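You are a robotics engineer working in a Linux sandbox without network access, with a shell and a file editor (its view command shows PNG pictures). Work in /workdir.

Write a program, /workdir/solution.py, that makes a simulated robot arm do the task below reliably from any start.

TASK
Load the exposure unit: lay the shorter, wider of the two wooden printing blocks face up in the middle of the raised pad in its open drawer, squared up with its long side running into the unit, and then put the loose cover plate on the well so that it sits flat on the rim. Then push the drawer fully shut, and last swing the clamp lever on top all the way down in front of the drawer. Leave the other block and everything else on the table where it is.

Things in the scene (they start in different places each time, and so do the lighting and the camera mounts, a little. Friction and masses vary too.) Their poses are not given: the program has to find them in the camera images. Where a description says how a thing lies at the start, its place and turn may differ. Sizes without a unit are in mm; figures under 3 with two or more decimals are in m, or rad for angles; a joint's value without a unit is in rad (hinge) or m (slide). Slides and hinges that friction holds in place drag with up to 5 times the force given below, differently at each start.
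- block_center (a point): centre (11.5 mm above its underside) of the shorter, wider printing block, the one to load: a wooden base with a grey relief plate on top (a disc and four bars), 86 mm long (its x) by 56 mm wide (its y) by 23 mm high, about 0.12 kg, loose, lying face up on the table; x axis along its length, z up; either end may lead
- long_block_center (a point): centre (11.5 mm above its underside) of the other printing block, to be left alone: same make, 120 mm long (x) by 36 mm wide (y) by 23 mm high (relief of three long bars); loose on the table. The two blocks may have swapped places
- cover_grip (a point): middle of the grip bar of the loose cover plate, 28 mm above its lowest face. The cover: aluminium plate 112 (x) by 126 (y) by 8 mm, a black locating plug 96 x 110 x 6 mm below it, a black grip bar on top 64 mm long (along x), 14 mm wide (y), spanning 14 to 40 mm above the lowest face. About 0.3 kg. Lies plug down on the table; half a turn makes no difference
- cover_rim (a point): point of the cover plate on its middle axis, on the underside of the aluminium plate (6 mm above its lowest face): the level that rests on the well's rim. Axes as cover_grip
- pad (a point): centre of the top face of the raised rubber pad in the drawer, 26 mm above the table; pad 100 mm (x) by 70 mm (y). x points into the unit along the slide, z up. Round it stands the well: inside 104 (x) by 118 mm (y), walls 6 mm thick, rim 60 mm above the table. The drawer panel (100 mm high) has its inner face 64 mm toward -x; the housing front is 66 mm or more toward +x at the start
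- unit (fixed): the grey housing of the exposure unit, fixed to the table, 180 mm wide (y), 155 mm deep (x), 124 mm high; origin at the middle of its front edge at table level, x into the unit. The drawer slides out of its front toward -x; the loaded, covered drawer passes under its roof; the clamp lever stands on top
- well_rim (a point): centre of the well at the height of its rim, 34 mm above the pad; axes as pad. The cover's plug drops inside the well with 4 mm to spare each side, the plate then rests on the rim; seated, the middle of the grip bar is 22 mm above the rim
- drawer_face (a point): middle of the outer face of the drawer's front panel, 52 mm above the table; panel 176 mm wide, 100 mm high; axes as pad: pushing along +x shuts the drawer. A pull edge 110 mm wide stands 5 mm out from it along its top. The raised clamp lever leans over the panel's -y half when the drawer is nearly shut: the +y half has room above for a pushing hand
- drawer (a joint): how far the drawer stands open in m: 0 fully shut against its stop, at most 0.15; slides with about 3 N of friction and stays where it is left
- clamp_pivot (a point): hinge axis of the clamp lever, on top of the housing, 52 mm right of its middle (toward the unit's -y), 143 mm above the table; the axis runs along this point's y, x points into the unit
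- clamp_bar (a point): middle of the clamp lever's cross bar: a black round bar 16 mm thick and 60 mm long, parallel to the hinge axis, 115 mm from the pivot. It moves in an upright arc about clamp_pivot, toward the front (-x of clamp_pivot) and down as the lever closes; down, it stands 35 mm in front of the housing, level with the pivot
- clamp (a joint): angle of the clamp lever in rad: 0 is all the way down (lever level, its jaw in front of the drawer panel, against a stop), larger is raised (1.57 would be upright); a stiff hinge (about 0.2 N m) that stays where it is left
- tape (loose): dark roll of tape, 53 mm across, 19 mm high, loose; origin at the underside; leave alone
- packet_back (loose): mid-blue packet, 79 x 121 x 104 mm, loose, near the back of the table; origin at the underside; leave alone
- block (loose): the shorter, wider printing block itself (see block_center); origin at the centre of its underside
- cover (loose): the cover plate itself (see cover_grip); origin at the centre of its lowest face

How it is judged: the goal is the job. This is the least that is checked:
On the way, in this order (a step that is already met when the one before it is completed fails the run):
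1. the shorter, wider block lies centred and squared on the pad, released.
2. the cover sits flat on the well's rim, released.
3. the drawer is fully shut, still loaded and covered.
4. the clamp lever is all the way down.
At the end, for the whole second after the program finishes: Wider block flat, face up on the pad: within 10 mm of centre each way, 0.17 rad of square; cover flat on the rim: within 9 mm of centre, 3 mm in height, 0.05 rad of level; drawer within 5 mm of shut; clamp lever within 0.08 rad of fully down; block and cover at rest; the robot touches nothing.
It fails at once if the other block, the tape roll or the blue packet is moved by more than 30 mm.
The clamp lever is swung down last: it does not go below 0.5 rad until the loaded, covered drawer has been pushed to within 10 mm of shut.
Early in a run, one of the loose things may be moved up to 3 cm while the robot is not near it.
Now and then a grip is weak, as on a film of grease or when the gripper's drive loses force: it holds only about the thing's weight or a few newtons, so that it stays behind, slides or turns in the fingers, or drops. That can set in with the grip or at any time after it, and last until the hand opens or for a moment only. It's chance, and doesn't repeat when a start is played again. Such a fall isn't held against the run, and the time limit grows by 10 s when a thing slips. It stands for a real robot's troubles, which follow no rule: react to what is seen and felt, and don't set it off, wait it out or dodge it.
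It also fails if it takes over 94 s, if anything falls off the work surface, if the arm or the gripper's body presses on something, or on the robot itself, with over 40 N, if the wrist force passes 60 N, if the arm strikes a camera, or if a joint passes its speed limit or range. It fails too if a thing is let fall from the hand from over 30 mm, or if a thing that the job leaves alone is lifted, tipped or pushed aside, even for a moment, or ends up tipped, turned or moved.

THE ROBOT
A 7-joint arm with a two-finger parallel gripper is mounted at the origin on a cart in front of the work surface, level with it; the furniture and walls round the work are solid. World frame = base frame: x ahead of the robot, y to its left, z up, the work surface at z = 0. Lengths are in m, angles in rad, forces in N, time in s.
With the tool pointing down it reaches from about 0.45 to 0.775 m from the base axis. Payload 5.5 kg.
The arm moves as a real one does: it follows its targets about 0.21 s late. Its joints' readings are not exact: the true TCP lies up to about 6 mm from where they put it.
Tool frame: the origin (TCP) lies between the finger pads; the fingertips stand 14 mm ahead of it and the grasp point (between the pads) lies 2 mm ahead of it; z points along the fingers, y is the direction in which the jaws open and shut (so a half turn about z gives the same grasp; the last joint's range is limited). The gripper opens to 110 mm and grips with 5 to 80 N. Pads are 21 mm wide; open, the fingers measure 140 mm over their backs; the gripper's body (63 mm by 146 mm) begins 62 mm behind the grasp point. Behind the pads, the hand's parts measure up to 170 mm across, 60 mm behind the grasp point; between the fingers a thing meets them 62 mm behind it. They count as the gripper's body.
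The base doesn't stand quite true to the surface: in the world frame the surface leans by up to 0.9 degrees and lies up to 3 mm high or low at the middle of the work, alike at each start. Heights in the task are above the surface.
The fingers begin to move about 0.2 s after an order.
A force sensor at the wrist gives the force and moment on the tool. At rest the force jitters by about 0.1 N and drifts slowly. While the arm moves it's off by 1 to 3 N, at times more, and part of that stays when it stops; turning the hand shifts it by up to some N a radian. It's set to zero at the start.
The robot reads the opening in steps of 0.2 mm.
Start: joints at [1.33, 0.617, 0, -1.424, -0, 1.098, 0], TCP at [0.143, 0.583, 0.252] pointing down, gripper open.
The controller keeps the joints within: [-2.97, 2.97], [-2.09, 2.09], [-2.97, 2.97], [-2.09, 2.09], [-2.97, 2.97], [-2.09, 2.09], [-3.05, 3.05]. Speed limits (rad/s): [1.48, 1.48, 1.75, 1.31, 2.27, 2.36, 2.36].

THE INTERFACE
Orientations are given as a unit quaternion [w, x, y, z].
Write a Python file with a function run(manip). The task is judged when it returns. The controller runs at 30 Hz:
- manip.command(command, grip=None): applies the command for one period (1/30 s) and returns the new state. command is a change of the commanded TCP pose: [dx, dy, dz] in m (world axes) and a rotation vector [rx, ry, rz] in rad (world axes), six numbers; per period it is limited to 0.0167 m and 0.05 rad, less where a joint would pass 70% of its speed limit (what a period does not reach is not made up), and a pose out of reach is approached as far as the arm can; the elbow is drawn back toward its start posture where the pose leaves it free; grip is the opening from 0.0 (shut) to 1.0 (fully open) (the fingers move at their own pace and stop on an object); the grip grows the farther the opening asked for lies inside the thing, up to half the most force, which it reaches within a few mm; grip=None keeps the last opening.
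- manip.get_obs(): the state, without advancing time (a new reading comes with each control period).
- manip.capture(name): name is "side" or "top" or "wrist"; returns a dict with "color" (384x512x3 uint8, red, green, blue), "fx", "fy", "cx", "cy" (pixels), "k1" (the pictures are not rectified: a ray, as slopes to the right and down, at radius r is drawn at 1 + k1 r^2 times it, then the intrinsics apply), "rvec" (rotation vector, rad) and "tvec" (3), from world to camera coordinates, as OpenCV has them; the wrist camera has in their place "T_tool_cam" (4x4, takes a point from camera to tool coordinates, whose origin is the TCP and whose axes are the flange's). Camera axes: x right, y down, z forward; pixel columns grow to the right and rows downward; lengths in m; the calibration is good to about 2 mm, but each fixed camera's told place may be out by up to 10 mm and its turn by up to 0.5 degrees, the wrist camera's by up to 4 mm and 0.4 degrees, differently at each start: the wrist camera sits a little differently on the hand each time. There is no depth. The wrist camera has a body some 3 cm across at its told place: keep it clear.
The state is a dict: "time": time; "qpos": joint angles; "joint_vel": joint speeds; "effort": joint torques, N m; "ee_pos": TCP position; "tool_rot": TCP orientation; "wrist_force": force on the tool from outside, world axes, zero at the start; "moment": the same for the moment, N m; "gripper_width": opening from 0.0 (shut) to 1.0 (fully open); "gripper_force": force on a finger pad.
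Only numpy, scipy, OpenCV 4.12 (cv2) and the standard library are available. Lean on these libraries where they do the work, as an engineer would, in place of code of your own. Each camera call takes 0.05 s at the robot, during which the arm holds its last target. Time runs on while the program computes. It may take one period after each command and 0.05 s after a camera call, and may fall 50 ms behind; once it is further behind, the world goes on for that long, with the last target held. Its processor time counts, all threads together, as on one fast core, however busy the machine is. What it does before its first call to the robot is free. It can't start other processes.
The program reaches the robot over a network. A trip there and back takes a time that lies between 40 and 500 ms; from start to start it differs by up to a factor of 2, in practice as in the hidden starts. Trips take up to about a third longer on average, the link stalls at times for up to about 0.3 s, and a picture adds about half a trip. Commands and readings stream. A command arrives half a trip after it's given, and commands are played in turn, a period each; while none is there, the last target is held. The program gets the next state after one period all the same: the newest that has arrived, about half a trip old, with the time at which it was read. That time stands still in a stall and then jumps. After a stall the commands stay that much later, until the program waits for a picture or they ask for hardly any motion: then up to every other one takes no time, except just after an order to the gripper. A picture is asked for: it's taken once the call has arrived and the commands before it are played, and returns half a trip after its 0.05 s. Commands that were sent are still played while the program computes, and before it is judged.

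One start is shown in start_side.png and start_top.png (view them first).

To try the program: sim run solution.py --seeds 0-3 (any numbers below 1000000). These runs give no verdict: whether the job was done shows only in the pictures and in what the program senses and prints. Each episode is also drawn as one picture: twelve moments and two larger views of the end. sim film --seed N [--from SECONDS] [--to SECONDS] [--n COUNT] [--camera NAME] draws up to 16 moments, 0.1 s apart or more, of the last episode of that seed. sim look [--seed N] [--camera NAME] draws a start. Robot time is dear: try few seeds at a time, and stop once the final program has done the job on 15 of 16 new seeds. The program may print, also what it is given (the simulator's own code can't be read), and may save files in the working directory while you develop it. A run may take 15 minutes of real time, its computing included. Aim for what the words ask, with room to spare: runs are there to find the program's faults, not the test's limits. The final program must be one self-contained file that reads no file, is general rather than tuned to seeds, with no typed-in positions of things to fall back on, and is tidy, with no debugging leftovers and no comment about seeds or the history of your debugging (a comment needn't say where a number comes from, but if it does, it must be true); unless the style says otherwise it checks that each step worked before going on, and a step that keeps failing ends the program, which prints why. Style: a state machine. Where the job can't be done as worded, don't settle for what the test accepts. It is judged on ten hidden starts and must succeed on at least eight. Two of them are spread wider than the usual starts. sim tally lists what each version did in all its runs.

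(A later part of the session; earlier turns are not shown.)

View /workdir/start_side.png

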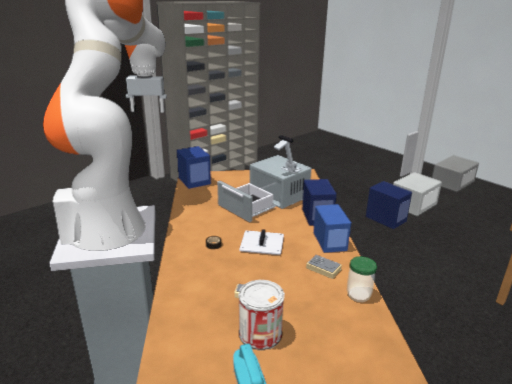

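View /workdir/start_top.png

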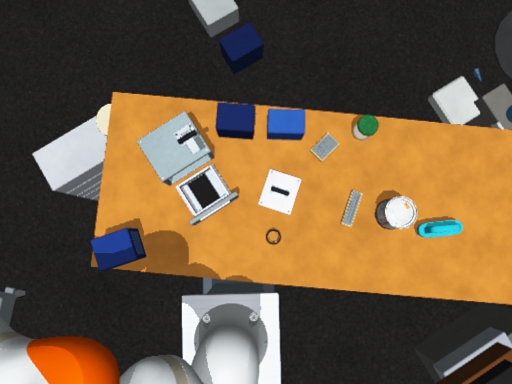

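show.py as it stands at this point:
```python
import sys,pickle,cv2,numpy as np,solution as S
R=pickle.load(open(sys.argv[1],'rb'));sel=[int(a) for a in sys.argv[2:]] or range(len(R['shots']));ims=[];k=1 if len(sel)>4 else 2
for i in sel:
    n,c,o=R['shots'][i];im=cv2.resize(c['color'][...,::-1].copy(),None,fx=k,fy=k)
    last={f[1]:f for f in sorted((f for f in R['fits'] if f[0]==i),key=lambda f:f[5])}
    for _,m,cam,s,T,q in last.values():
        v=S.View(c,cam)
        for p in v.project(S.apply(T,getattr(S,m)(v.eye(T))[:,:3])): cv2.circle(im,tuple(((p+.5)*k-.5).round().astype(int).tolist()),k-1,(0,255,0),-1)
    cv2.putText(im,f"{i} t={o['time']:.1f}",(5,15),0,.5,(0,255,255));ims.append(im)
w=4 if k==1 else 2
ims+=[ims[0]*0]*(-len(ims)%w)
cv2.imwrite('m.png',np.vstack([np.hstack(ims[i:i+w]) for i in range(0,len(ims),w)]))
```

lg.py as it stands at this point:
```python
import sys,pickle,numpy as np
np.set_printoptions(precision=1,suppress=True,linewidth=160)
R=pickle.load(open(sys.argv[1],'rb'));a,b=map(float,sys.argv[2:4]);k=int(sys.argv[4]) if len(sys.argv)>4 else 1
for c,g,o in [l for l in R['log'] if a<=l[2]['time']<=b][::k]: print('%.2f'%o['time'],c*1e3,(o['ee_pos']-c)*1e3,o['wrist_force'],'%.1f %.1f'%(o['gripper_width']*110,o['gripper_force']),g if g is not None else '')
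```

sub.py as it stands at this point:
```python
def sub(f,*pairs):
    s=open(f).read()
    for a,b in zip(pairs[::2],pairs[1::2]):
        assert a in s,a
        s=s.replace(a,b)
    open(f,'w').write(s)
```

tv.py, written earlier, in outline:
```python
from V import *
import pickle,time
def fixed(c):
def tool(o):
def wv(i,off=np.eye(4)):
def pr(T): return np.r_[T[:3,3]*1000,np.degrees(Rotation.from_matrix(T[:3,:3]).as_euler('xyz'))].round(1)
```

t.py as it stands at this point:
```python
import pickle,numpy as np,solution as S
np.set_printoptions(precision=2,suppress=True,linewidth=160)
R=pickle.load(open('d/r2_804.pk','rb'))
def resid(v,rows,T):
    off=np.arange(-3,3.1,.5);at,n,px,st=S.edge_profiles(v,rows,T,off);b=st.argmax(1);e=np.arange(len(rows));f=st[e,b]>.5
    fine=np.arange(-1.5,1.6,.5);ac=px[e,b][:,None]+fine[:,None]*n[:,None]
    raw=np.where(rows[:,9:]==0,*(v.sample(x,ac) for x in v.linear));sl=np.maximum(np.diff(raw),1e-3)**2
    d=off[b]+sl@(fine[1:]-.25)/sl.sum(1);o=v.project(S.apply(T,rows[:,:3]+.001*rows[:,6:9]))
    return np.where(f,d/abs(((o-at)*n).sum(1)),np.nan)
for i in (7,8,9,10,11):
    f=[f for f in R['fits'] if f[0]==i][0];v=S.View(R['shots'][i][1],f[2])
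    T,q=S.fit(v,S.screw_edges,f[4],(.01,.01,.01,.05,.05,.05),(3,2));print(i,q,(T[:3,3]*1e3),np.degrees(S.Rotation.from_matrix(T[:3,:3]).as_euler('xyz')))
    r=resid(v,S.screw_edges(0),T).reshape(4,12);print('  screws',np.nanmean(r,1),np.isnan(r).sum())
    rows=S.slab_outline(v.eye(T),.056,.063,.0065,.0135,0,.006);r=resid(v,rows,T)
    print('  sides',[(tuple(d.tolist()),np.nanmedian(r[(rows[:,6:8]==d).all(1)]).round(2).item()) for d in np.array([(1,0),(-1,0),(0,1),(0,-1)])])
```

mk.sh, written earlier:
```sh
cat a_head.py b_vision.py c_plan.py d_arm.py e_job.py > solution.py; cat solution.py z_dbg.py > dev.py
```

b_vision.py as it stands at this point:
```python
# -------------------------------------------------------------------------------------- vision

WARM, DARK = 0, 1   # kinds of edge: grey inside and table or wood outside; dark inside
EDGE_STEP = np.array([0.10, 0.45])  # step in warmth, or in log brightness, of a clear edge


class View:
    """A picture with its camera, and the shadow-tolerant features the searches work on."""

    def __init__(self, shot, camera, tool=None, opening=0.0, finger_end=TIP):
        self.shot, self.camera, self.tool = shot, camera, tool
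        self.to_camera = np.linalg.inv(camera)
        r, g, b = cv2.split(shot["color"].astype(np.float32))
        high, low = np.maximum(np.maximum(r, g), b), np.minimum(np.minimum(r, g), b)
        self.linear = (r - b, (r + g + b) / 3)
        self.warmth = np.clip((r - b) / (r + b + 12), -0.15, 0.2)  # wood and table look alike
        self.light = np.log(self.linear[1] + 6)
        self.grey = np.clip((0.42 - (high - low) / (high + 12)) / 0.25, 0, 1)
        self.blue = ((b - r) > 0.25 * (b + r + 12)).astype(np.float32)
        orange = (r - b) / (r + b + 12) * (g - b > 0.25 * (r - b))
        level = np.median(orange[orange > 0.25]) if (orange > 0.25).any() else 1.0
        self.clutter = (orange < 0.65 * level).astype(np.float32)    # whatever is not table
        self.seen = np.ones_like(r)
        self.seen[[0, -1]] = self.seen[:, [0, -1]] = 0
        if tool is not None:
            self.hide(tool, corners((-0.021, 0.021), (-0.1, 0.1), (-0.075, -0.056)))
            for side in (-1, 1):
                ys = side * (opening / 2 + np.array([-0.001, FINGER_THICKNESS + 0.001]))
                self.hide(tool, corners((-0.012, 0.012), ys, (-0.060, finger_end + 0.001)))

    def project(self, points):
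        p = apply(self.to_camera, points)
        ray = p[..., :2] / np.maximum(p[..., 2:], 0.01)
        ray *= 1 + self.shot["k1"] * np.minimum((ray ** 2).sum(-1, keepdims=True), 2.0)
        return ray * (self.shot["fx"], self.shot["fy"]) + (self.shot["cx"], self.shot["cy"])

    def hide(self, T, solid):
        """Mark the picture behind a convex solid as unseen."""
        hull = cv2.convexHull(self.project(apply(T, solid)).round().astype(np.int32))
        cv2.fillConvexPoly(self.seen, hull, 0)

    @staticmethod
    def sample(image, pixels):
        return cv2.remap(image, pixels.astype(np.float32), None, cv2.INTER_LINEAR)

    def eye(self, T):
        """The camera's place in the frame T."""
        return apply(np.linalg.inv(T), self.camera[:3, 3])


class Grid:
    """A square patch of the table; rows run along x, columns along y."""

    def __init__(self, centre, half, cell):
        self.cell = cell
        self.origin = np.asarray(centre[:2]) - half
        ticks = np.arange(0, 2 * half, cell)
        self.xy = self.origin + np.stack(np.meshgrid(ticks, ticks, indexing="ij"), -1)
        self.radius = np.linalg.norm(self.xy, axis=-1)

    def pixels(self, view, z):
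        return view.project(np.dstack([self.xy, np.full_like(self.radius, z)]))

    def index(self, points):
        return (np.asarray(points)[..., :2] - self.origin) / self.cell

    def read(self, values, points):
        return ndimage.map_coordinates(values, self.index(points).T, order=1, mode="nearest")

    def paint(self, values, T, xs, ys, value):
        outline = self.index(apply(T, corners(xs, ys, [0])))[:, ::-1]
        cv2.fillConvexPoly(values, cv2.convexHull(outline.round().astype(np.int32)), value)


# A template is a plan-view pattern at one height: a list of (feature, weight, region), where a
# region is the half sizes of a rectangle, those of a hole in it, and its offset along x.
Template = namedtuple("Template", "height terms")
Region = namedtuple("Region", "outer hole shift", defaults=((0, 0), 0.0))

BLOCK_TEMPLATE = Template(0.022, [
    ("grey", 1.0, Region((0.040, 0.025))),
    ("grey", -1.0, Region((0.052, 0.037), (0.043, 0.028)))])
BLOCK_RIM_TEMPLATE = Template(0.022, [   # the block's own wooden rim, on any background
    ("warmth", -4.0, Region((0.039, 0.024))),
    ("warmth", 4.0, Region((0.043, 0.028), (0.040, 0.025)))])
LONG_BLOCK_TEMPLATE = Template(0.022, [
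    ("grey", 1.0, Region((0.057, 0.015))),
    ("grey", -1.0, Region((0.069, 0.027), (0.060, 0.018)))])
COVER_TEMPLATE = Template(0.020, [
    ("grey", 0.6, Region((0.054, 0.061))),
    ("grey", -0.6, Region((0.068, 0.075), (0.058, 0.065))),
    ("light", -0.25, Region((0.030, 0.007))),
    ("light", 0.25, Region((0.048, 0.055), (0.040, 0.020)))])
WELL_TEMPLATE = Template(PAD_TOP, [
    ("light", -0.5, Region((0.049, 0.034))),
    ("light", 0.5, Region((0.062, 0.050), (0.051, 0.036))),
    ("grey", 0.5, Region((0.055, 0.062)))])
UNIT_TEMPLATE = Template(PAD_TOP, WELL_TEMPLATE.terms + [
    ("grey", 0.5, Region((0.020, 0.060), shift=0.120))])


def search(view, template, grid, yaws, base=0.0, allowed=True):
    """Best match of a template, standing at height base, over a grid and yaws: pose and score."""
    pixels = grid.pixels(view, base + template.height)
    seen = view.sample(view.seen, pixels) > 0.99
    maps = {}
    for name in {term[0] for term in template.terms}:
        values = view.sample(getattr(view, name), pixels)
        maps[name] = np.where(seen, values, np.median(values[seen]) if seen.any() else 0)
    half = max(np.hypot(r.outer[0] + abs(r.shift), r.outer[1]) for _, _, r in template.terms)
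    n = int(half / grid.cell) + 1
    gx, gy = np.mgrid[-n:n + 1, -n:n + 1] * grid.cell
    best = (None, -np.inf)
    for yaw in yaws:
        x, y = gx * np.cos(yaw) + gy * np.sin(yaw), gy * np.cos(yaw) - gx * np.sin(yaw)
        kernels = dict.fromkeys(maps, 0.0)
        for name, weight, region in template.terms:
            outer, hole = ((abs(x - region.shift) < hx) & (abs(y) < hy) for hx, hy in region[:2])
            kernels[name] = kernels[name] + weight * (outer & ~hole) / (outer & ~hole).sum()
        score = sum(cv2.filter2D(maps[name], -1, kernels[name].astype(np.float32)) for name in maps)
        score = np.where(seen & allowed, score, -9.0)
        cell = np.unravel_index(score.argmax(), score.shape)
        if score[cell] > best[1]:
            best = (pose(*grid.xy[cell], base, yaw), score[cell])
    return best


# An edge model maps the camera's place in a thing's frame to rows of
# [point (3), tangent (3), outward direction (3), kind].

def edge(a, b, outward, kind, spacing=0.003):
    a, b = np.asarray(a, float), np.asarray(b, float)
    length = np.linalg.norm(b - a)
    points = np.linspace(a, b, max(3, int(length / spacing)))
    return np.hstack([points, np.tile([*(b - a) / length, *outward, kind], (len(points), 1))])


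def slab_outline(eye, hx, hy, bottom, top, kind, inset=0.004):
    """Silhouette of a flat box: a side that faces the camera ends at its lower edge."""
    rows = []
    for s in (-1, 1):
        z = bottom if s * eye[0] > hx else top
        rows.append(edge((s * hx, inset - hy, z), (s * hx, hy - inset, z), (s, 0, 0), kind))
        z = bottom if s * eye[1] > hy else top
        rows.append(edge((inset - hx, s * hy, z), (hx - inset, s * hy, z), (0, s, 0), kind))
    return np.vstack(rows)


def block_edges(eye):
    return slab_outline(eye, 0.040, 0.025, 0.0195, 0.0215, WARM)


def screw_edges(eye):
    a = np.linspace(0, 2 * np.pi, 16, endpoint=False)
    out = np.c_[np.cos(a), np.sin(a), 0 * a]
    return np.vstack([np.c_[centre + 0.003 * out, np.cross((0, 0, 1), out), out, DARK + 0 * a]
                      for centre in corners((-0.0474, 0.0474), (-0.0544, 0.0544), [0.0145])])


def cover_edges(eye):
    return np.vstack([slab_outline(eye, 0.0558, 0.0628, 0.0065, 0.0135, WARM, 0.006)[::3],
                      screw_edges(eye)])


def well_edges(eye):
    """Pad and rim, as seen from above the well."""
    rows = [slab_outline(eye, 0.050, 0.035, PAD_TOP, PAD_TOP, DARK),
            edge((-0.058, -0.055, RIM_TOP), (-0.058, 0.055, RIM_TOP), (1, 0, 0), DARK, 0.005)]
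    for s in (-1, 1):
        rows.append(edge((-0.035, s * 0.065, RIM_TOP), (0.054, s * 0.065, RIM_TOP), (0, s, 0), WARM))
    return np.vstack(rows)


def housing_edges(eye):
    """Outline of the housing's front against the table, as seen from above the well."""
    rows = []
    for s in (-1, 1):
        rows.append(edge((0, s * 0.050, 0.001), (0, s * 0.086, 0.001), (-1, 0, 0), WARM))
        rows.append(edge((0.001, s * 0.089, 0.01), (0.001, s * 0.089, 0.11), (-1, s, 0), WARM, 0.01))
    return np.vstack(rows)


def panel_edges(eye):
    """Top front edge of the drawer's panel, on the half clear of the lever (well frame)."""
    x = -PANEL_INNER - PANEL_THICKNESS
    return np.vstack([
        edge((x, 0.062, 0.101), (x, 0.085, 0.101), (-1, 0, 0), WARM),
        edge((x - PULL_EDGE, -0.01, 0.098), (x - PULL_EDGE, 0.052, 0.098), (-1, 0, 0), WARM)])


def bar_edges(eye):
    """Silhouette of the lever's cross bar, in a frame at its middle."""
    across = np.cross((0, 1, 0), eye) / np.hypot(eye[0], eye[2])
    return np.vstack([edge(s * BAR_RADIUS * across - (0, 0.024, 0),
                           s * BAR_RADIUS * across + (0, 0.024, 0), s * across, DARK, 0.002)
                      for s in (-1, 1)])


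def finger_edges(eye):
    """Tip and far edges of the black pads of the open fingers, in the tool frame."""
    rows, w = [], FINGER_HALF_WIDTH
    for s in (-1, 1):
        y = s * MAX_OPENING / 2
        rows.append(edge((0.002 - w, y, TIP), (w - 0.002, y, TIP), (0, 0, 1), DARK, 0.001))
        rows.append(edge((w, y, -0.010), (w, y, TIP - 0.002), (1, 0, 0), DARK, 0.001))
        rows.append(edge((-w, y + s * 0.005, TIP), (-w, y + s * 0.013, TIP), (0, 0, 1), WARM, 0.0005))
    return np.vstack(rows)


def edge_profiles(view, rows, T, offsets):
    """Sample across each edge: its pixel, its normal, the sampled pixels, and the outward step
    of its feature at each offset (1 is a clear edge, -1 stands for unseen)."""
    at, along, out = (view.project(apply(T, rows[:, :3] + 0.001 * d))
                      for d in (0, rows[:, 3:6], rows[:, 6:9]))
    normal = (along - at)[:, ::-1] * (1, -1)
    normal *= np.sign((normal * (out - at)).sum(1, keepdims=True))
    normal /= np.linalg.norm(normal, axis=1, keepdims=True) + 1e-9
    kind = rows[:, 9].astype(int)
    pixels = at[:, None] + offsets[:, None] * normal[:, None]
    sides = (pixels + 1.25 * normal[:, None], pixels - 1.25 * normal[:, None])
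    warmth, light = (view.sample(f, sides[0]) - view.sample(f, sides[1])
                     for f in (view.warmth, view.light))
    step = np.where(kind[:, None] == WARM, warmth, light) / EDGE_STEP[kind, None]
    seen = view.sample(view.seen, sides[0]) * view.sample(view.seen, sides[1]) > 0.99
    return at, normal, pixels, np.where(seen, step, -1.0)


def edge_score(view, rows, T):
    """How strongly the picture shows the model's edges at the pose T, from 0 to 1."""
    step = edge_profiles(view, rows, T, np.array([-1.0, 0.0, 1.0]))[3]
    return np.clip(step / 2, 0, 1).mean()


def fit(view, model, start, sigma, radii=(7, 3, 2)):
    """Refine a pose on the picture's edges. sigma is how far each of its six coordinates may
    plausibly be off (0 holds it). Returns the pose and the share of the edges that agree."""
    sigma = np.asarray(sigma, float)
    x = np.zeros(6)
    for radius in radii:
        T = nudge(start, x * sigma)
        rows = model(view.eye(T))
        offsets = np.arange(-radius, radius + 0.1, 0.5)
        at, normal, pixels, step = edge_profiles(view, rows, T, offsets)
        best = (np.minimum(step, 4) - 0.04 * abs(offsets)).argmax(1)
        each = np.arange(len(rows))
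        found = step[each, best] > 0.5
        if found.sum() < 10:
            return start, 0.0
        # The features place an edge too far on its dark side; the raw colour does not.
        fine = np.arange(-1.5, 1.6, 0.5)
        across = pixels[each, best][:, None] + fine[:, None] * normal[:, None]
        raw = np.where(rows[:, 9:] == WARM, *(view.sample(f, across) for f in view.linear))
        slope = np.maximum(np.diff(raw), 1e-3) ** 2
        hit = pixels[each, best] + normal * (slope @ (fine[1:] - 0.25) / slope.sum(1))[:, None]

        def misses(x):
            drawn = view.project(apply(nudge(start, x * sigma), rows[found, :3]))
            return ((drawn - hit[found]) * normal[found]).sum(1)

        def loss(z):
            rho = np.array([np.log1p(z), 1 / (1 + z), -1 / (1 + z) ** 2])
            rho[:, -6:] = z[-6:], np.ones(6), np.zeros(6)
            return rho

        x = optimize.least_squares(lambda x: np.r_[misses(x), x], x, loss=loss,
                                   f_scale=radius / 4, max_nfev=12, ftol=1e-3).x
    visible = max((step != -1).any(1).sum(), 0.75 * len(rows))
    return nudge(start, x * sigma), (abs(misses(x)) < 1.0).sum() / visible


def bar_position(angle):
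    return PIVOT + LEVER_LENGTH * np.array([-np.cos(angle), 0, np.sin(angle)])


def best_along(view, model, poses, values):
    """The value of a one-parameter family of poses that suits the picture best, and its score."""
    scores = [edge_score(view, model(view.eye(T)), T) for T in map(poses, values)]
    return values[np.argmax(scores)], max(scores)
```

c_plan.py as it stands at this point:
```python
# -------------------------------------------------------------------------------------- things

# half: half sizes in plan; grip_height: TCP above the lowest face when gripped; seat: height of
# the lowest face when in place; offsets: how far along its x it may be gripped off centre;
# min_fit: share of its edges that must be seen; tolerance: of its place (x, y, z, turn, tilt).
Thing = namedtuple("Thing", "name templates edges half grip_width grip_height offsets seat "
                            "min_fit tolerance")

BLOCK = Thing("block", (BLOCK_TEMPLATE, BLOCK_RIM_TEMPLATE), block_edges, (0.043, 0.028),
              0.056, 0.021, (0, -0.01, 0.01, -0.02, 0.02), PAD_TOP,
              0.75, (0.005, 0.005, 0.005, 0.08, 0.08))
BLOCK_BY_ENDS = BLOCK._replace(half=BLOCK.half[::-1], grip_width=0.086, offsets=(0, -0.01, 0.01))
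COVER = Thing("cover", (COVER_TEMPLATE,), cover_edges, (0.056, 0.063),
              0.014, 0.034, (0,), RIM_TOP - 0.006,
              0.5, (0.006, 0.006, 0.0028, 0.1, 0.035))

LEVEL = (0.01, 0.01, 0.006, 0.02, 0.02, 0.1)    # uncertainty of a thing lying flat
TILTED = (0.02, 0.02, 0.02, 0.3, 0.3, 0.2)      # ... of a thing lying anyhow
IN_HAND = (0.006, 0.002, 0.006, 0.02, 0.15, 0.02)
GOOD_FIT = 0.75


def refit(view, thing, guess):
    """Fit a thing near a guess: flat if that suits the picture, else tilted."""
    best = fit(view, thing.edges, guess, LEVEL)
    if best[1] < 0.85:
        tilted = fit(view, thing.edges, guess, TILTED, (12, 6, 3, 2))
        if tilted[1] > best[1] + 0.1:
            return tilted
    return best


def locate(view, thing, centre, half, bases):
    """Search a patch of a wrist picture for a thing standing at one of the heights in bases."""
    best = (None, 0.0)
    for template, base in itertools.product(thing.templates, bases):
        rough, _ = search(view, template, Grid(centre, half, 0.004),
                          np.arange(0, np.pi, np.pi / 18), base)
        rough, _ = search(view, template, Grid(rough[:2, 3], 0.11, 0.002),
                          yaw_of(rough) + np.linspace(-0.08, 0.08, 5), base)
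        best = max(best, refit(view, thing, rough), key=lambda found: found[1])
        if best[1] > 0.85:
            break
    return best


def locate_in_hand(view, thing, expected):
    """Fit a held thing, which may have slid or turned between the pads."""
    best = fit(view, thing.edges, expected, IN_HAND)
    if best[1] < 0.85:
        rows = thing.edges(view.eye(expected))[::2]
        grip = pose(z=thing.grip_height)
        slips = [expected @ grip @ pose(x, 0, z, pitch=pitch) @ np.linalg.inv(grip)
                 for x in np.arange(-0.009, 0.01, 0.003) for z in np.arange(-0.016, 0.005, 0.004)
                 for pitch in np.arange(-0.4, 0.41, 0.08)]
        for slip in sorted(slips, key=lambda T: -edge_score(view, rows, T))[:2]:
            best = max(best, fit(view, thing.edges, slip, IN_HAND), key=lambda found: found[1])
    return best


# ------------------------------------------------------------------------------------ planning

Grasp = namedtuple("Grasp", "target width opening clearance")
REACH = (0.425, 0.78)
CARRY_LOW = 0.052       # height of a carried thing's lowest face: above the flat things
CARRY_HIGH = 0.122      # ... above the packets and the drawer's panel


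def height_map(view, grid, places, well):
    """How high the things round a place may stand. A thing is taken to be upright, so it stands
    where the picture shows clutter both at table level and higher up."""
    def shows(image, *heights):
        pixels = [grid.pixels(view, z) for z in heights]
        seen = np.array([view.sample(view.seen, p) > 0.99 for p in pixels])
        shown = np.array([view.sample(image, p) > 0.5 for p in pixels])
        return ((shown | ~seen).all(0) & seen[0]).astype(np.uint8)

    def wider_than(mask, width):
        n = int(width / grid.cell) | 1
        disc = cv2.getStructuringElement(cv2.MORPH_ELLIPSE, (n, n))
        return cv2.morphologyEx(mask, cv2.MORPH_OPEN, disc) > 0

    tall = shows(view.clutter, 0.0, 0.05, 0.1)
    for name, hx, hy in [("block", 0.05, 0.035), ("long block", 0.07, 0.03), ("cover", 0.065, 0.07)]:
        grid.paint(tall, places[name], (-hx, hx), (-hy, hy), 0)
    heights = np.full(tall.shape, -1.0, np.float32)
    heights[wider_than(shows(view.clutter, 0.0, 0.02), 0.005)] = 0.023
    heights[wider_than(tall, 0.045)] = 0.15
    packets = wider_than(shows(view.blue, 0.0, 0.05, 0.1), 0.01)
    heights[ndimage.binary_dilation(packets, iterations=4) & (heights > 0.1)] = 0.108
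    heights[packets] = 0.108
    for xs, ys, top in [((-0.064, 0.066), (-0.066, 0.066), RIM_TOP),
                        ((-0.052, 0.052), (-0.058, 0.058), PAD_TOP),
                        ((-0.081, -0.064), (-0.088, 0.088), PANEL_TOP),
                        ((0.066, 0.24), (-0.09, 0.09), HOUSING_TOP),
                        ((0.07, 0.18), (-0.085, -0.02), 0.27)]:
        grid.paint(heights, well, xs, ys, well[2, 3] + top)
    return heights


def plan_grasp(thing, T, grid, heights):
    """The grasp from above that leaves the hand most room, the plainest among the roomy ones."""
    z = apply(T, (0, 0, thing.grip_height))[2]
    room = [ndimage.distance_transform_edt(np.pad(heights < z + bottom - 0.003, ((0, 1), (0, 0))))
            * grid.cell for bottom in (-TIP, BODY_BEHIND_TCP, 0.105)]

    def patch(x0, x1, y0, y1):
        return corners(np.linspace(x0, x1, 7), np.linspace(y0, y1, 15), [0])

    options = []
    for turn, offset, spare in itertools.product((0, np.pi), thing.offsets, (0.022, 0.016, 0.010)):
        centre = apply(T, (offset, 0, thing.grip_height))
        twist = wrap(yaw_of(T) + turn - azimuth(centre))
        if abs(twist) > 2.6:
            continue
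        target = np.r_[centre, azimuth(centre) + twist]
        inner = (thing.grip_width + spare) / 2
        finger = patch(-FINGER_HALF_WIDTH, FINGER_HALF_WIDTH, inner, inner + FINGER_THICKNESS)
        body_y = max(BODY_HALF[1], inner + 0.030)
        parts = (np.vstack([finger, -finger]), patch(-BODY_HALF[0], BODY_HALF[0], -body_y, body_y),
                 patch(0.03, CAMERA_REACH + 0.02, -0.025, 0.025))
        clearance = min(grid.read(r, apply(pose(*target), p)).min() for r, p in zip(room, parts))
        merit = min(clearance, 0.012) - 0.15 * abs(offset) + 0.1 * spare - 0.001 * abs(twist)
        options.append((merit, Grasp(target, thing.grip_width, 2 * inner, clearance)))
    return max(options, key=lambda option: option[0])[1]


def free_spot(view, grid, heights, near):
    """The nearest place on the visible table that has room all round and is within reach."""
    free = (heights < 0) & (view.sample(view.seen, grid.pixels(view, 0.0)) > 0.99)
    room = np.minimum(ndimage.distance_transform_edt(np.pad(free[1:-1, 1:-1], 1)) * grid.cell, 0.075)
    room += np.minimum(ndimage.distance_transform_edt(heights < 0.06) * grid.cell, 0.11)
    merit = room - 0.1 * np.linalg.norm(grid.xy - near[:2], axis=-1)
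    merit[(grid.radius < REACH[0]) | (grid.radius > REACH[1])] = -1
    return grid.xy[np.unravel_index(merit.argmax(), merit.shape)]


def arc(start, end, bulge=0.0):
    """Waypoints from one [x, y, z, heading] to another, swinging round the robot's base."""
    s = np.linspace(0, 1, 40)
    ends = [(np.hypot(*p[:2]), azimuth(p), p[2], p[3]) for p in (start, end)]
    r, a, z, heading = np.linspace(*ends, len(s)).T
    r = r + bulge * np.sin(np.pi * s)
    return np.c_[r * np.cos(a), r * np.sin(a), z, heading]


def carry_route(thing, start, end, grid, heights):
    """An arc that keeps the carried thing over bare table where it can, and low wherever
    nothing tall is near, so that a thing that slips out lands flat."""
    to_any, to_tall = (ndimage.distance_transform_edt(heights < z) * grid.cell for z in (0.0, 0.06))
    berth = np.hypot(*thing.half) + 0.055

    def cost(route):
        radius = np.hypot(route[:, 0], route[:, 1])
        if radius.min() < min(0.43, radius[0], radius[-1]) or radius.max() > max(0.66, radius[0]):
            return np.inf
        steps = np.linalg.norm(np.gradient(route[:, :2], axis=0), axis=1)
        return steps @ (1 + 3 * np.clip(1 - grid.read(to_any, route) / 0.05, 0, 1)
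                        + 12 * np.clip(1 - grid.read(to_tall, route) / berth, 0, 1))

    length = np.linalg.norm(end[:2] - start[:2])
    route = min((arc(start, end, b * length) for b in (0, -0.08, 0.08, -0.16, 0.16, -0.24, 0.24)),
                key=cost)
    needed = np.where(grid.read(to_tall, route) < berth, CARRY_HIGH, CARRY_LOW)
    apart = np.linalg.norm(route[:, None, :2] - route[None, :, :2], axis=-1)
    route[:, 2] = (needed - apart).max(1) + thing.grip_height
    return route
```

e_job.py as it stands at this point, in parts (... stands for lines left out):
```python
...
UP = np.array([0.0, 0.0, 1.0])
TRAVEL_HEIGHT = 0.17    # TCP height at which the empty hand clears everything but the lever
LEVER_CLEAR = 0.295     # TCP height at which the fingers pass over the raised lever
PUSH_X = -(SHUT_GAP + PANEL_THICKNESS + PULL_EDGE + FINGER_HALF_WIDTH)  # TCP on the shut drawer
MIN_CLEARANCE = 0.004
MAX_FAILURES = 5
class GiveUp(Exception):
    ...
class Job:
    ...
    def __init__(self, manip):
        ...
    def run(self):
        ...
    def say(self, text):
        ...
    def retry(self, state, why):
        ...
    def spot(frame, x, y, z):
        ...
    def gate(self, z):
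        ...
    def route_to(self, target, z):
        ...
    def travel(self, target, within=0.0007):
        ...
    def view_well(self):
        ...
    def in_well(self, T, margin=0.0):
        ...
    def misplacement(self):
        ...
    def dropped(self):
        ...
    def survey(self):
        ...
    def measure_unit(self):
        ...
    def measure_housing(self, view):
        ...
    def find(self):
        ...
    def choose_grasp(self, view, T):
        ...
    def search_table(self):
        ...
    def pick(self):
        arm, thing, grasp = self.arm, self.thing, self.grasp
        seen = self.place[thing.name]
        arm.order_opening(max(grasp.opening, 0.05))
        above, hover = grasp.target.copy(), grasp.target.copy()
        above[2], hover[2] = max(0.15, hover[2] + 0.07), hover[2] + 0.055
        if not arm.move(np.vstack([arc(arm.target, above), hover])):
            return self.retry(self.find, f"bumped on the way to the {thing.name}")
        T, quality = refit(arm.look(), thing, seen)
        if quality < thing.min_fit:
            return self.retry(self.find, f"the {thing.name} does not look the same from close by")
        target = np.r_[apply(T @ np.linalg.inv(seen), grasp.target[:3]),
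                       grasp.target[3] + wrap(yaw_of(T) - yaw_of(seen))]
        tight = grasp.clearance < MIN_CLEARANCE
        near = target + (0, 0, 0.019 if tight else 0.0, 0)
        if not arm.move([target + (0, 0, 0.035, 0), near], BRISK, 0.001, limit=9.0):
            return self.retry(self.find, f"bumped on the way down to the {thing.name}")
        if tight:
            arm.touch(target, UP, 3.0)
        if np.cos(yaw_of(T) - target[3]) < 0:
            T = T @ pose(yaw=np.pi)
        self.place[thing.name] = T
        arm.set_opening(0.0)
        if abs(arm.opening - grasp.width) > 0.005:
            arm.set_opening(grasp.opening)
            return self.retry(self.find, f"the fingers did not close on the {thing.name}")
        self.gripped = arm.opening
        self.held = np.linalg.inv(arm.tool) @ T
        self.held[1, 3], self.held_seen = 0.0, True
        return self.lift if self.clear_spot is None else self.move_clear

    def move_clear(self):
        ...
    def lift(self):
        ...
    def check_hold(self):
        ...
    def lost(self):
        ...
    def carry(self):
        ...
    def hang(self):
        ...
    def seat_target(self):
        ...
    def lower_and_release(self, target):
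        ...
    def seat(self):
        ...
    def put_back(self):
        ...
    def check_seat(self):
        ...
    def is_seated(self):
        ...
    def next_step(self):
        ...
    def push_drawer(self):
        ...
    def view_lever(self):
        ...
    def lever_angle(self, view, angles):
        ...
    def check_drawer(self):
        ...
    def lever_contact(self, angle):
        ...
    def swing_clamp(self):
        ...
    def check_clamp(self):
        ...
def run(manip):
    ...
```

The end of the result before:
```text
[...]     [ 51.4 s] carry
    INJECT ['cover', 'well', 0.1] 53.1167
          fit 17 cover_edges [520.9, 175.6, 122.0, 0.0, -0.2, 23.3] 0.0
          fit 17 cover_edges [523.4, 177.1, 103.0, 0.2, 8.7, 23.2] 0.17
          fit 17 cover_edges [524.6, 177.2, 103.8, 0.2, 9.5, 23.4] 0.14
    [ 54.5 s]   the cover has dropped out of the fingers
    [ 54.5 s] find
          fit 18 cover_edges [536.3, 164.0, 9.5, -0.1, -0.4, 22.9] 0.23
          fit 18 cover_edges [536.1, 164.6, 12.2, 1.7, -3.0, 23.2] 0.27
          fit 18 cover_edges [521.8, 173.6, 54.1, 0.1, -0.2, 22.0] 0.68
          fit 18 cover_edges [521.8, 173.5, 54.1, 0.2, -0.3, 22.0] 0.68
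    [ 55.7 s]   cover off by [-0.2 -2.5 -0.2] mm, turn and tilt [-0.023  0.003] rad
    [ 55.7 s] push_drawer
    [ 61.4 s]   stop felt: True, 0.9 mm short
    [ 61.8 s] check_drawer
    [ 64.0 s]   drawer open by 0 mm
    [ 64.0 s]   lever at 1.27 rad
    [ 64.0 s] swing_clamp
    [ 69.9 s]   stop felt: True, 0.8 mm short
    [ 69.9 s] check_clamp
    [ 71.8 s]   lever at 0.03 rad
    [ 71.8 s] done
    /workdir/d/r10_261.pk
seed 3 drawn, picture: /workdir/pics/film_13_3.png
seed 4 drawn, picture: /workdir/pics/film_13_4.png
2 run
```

```bash
cd /workdir; python3 show.py d/r9_260.pk 13 11; cp m.png m1.png; python3 show.py d/r10_261.pk 15 18; python3 -c "
import cv2,numpy as np
cv2.imwrite('m.png',np.vstack([cv2.imread('m1.png'),cv2.imread('m.png')]))"; python3 lg.py d/r10_261.pk 44.2 45.6 2
```

View /workdir/m.png

```text
44.21 [472.6 -31.2  33.4] [0.  0.  0.1] [ 0.1  0.6 -0.1] 50.0 0.0 
44.27 [472.6 -31.2  33.4] [0.  0.  0.1] [ 0.1  0.7 -0.3] 45.2 0.0 
44.33 [472.6 -31.2  33.4] [0. 0. 0.] [ 0.   0.4 -0.1] 24.1 0.0 
44.40 [472.6 -31.2  33.4] [ 0. -0.  0.] [0.1 0.7 0.4] 13.7 40.0 
44.48 [472.6 -31.2  33.4] [-0. -0.  0.] [0.  0.7 0.9] 13.7 40.0 
44.53 [472.6 -31.2  33.4] [0. 0. 0.] [0.3 0.6 0.6] 13.7 40.0 
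44.60 [472.6 -31.2  37.4] [ 0.  0. -4.] [0.  0.6 0.9] 13.9 13.0 
44.67 [472.6 -31.2  46.7] [  0.   -0.  -13.3] [0.1 0.7 0.8] 13.9 12.1 
44.73 [472.6 -31.2  61.4] [ -0.   -0.  -27.8] [ 0.5  0.6 -1.7] 13.9 12.0 
44.80 [472.6 -31.2  75.9] [ -0.1  -0.  -40.5] [ 0.1  0.3 -2.8] 13.9 12.0 
44.87 [472.6 -31.2  84.4] [ -0.1  -0.  -44.4] [-0.4  0.6 -3.8] 13.9 12.0 
44.93 [472.6 -31.2  85.4] [ -0.    0.  -37.4] [-1.2  0.6 -2.8] 13.7 12.0 
45.00 [472.6 -31.2  85.4] [  0.2   0.  -27.3] [-0.7  0.6 -0.2] 8.7 0.0 
45.07 [472.6 -31.2  85.4] [  0.4  -0.  -17.7] [-0.7  0.9  1.2] 2.1 0.0 0.2545454545454546
45.14 [472.6 -31.2  85.4] [  0.4  -0.  -10.1] [-0.1  0.7  1.2] 0.4 0.0 
45.21 [472.6 -31.2  85.4] [ 0.3 -0.  -5.9] [-0.2  0.7  1. ] 0.4 0.0 
45.27 [472.6 -31.2  85.4] [ 0.2 -0.1 -3.4] [0.1 0.5 0.6] 0.4 0.0 
45.34 [472.6 -31.2  85.4] [ 0.1 -0.  -2. ] [0.2 0.3 0.2] 1.1 0.0 
45.41 [472.6 -31.2  85.4] [ 0.1  0.  -1.1] [0.1 0.6 0.2] 16.7 0.0 
45.47 [472.6 -31.2  85.4] [ 0.1  0.  -0.7] [-0.   0.6  0.2] 24.7 0.0 
45.54 [472.6 -31.2  85.4] [ 0.   0.  -0.4] [ 0.1  0.5 -0. ] 27.2 0.0 
45.60 [472.6 -31.2  86.7] [ 0.   0.  -1.5] [ 0.1  0.6 -0.1] 27.9 0.0
```

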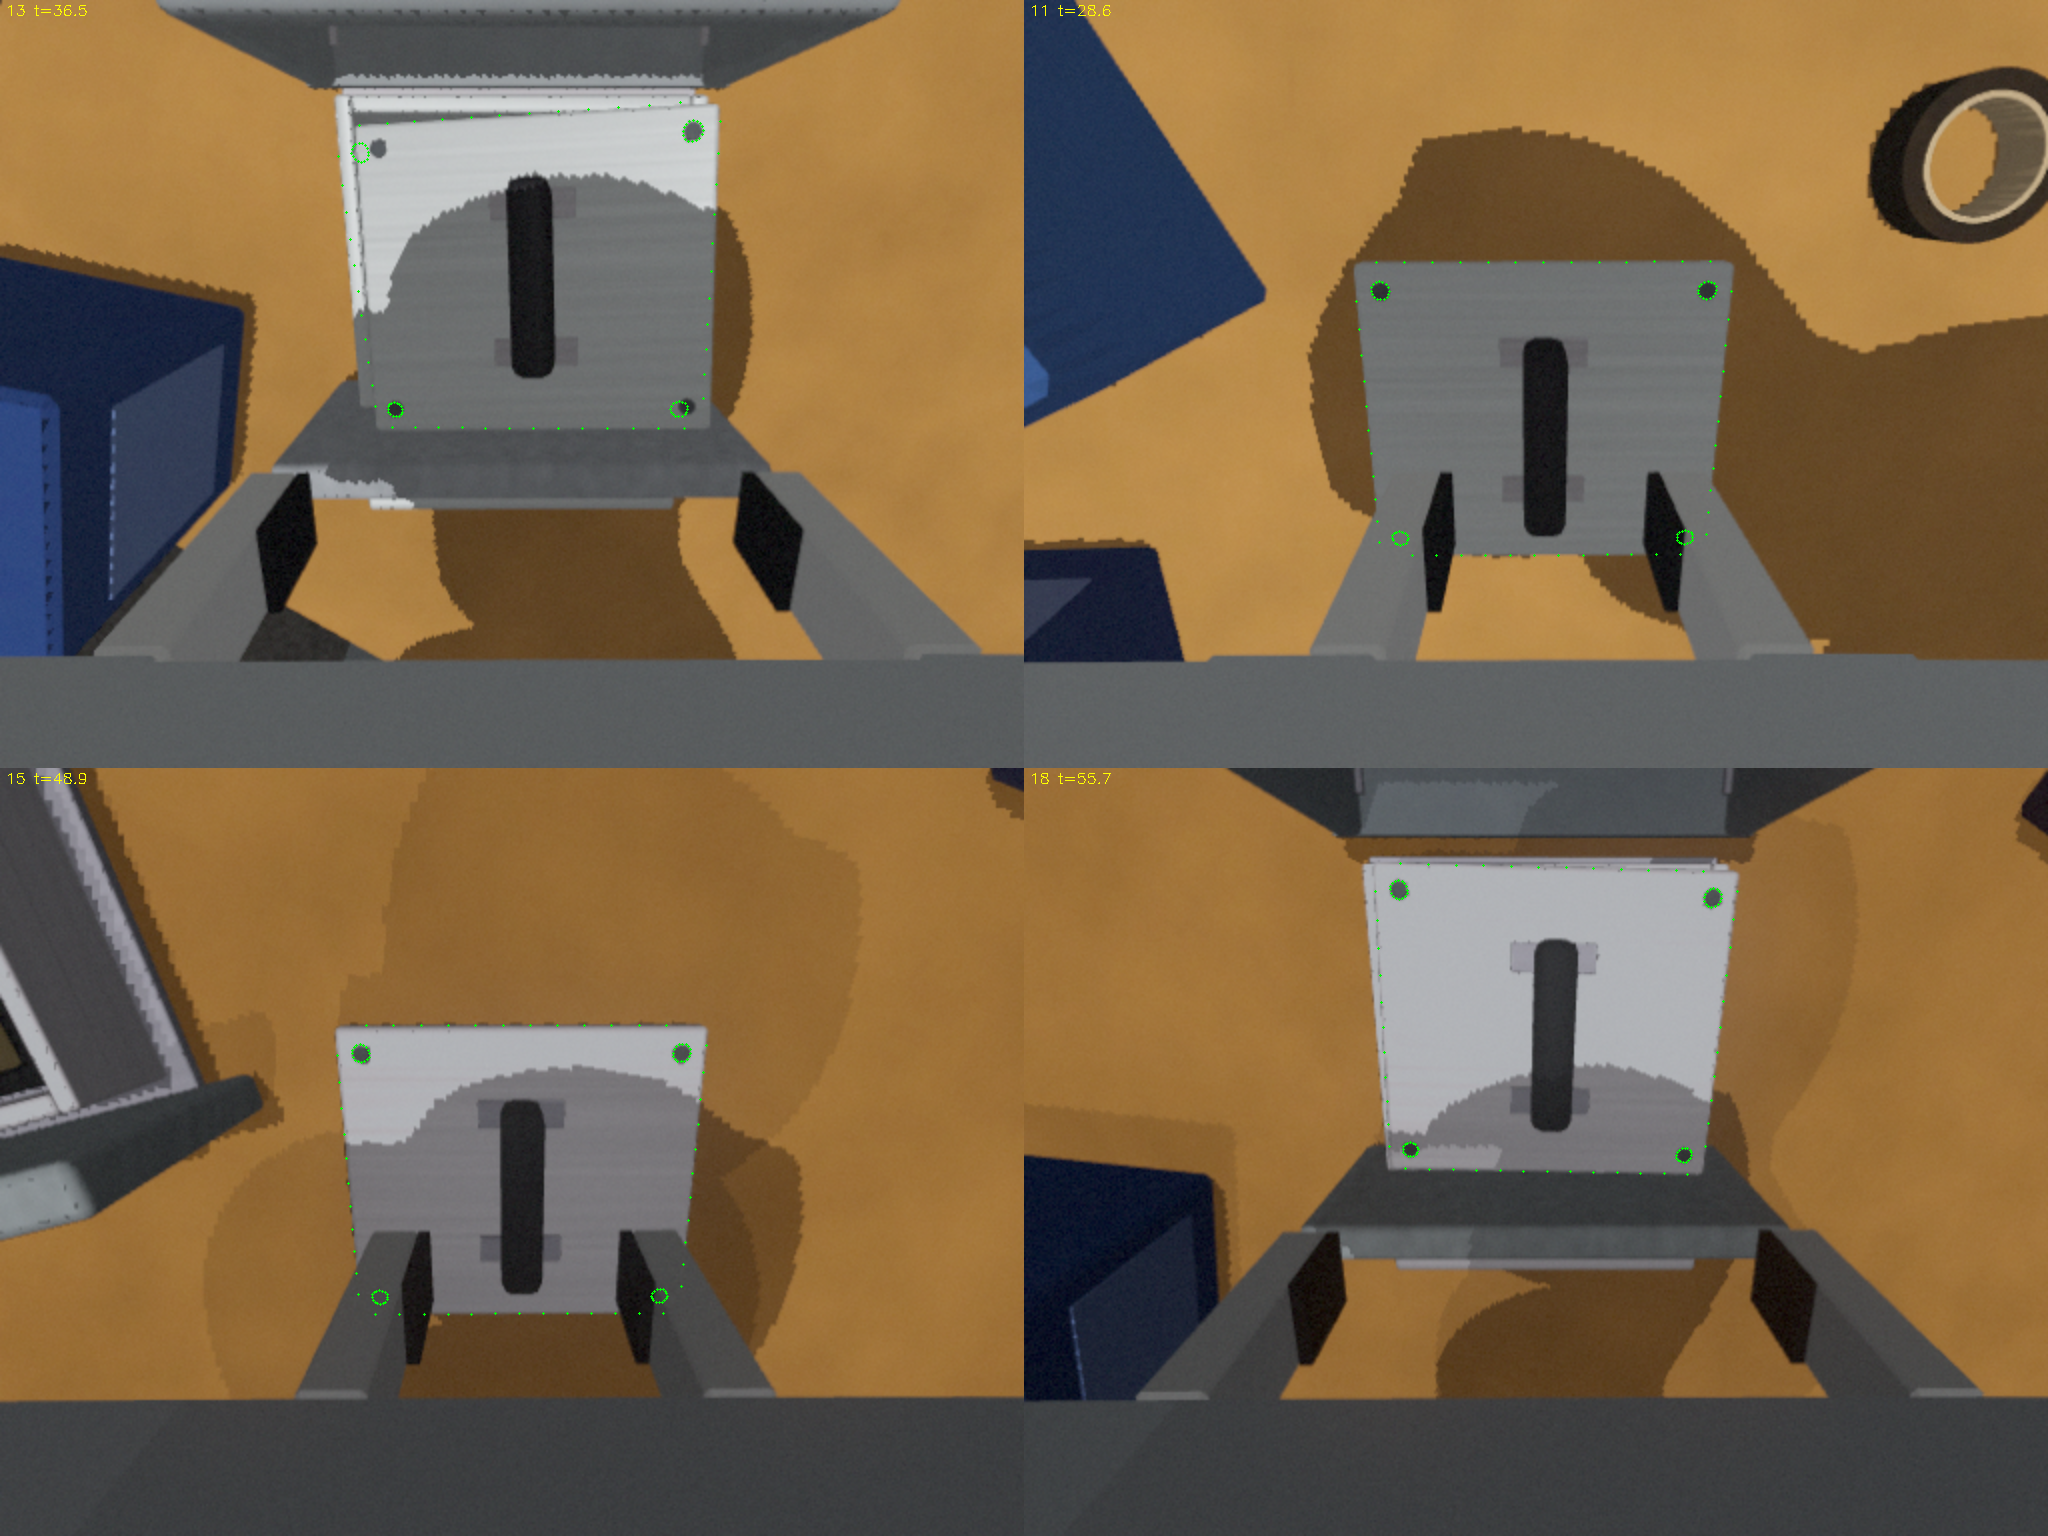

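```bash
cd /workdir; python3 - <<'E'
from sub import sub
sub('b_vision.py','''def screw_edges(eye):''','''SCREWS = np.array([(1, 1, 1), (1, -1, 1), (-1, -1, 1), (-1, 1, 1)]) * (0.0474, 0.0544, 0.0145)


def screw_edges(eye):''','corners((-0.0474, 0.0474), (-0.0544, 0.0544), [0.0145])','SCREWS',
'''def bar_position(''','''def poses_from_screws(view):
    """Poses of the cover that put its four screws on dark dots of the picture."""
    light = cv2.GaussianBlur(view.light, (0, 0), 1.0)
    ring = np.c_[np.cos(np.arange(12) * np.pi / 6), np.sin(np.arange(12) * np.pi / 6)]
    around = [np.array([np.roll(light, shift, (0, 1)) for shift in (r * ring).round().astype(int)])
              for r in (5, 9)]
    depth = np.max([np.sort(a, 0)[1] for a in around], 0) - light
    depth = cv2.GaussianBlur(depth, (0, 0), 1.0) * view.seen * (view.grey > 0.5)
    dots = np.argwhere((depth == ndimage.maximum_filter(depth, 13)) & (depth > 0.15))
    dots = dots[np.argsort(-depth[tuple(dots.T)])[:9], ::-1].astype(float)
    shot, poses = view.shot, []
    K = np.array([[shot["fx"], 0, shot["cx"]], [0, shot["fy"], shot["cy"]], [0, 0, 1]])
    for four, first in itertools.product(itertools.combinations(dots, 4), (0, 1)):
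        four = np.array(four)
        if len(cv2.convexHull(four.astype(np.float32))) < 4:
            continue
        four = np.roll(four[np.argsort(np.arctan2(*(four - four.mean(0)).T[::-1]))], first, 0)
        solved, rvec, tvec = cv2.solvePnP(SCREWS, four, K, np.array([shot["k1"], 0, 0, 0]))
        if solved and np.isfinite(tvec).all():
            T = view.camera @ nudge(np.eye(4), np.r_[tvec.ravel(), rvec.ravel()])
            miss = abs(view.project(apply(T, SCREWS)) - four).max()
            if miss < 2.0 and T[2, 2] > 0.6 and -0.02 < T[2, 3] < 0.15:
                poses.append(T)
    return poses


def bar_position(''')
sub('c_plan.py','''        if tilted[1] > best[1] + 0.1:
            return tilted
''','''        if tilted[1] > best[1] + 0.1:
            best = tilted
    if thing is COVER and best[1] < 0.62:
        fits = [fit(view, cover_edges, T, TILTED, (2, 2)) for T in poses_from_screws(view)]
        best = max([best] + fits, key=lambda found: found[1])
''')
sub('e_job.py','arm.order_opening(max(grasp.opening, 0.05))','arm.order_opening(MAX_OPENING if thing is COVER else grasp.opening)  # all screws in view',
'''        tight = grasp''','''        arm.set_opening(grasp.opening)
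        tight = grasp''',
'''        target = np.r_[apply(T @ np.linalg.inv(seen), grasp.target[:3]),''','''        if np.cos(yaw_of(T) - yaw_of(seen)) < 0:
            T = T @ pose(yaw=np.pi)
        target = np.r_[apply(T @ np.linalg.inv(seen), grasp.target[:3]),''')
E
sh mk.sh; cat > t.py <<'E'
import pickle,glob,time,numpy as np,solution as S
from tv import pr
for fn in ['d/r9_260.pk','d/r10_261.pk','d/r3_935.pk']:
  R=pickle.load(open(fn,'rb'));done=set()
  for f in R['fits']:
    if f[1]=='cover_edges' and f[0] not in done:
        done.add(f[0]);v=S.View(R['shots'][f[0]][1],f[2]);t=time.time();P=S.poses_from_screws(v);dt=time.time()-t
        print(f[0],round(f[5],2),round(dt,2),[(pr(T).tolist(),round(float(q),2)) for T,q in (S.fit(v,S.cover_edges,T,S.TILTED,(2,2)) for T in P)])
E
python3 t.py
```

```text
10 0.98 0.37 [([504.3, -133.3, -0.6, 0.2, -0.6, 82.1], 0.98)]
11 0.82 0.14 []
12 0.9 0.21 [([505.0, -132.2, 50.6, 0.2, 0.1, -97.7], 0.81)]
13 0.0 0.19 [([465.2, 190.4, 59.2, -5.3, 8.2, 30.6], 0.68)]
15 0.0 0.13 [([465.5, 190.1, 59.2, -5.4, 8.1, 30.6], 0.68)]
17 0.0 0.1 [([465.6, 190.0, 59.3, -5.3, 8.0, 30.6], 0.68)]
19 0.0 0.13 [([465.6, 190.0, 59.4, -5.5, 8.0, 30.6], 0.68)]
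21 0.0 0.3 [([465.6, 190.1, 59.4, -5.5, 8.0, 30.6], 0.67)]
12 1.0 0.3 [([472.7, -31.3, -0.4, 0.4, -0.5, 8.6], 1.0)]
13 0.79 0.14 []
14 1.0 0.34 [([472.8, -30.9, -0.4, 0.2, -0.0, 8.9], 1.0)]
15 0.79 0.12 []
16 0.78 0.12 []
17 0.0 0.34 [([521.5, 173.9, 54.1, 0.1, -0.3, 22.0], 0.67)]
18 0.23 0.08 [([521.8, 173.5, 54.1, 0.2, -0.2, 22.0], 0.68)]
7 0.99 0.3 [([437.2, -90.7, -0.4, -0.8, -0.2, 81.1], 0.99)]
8 0.96 0.09 []
9 0.98 0.1 [([438.1, -90.2, 120.5, 0.2, 0.1, -98.7], 0.88)]
10 0.86 0.47 [([549.1, 210.2, 121.9, 0.2, 0.2, 33.1], 0.77)]
11 0.74 0.12 [([549.7, 210.2, 54.8, -0.0, -0.2, 33.1], 0.75)]
```

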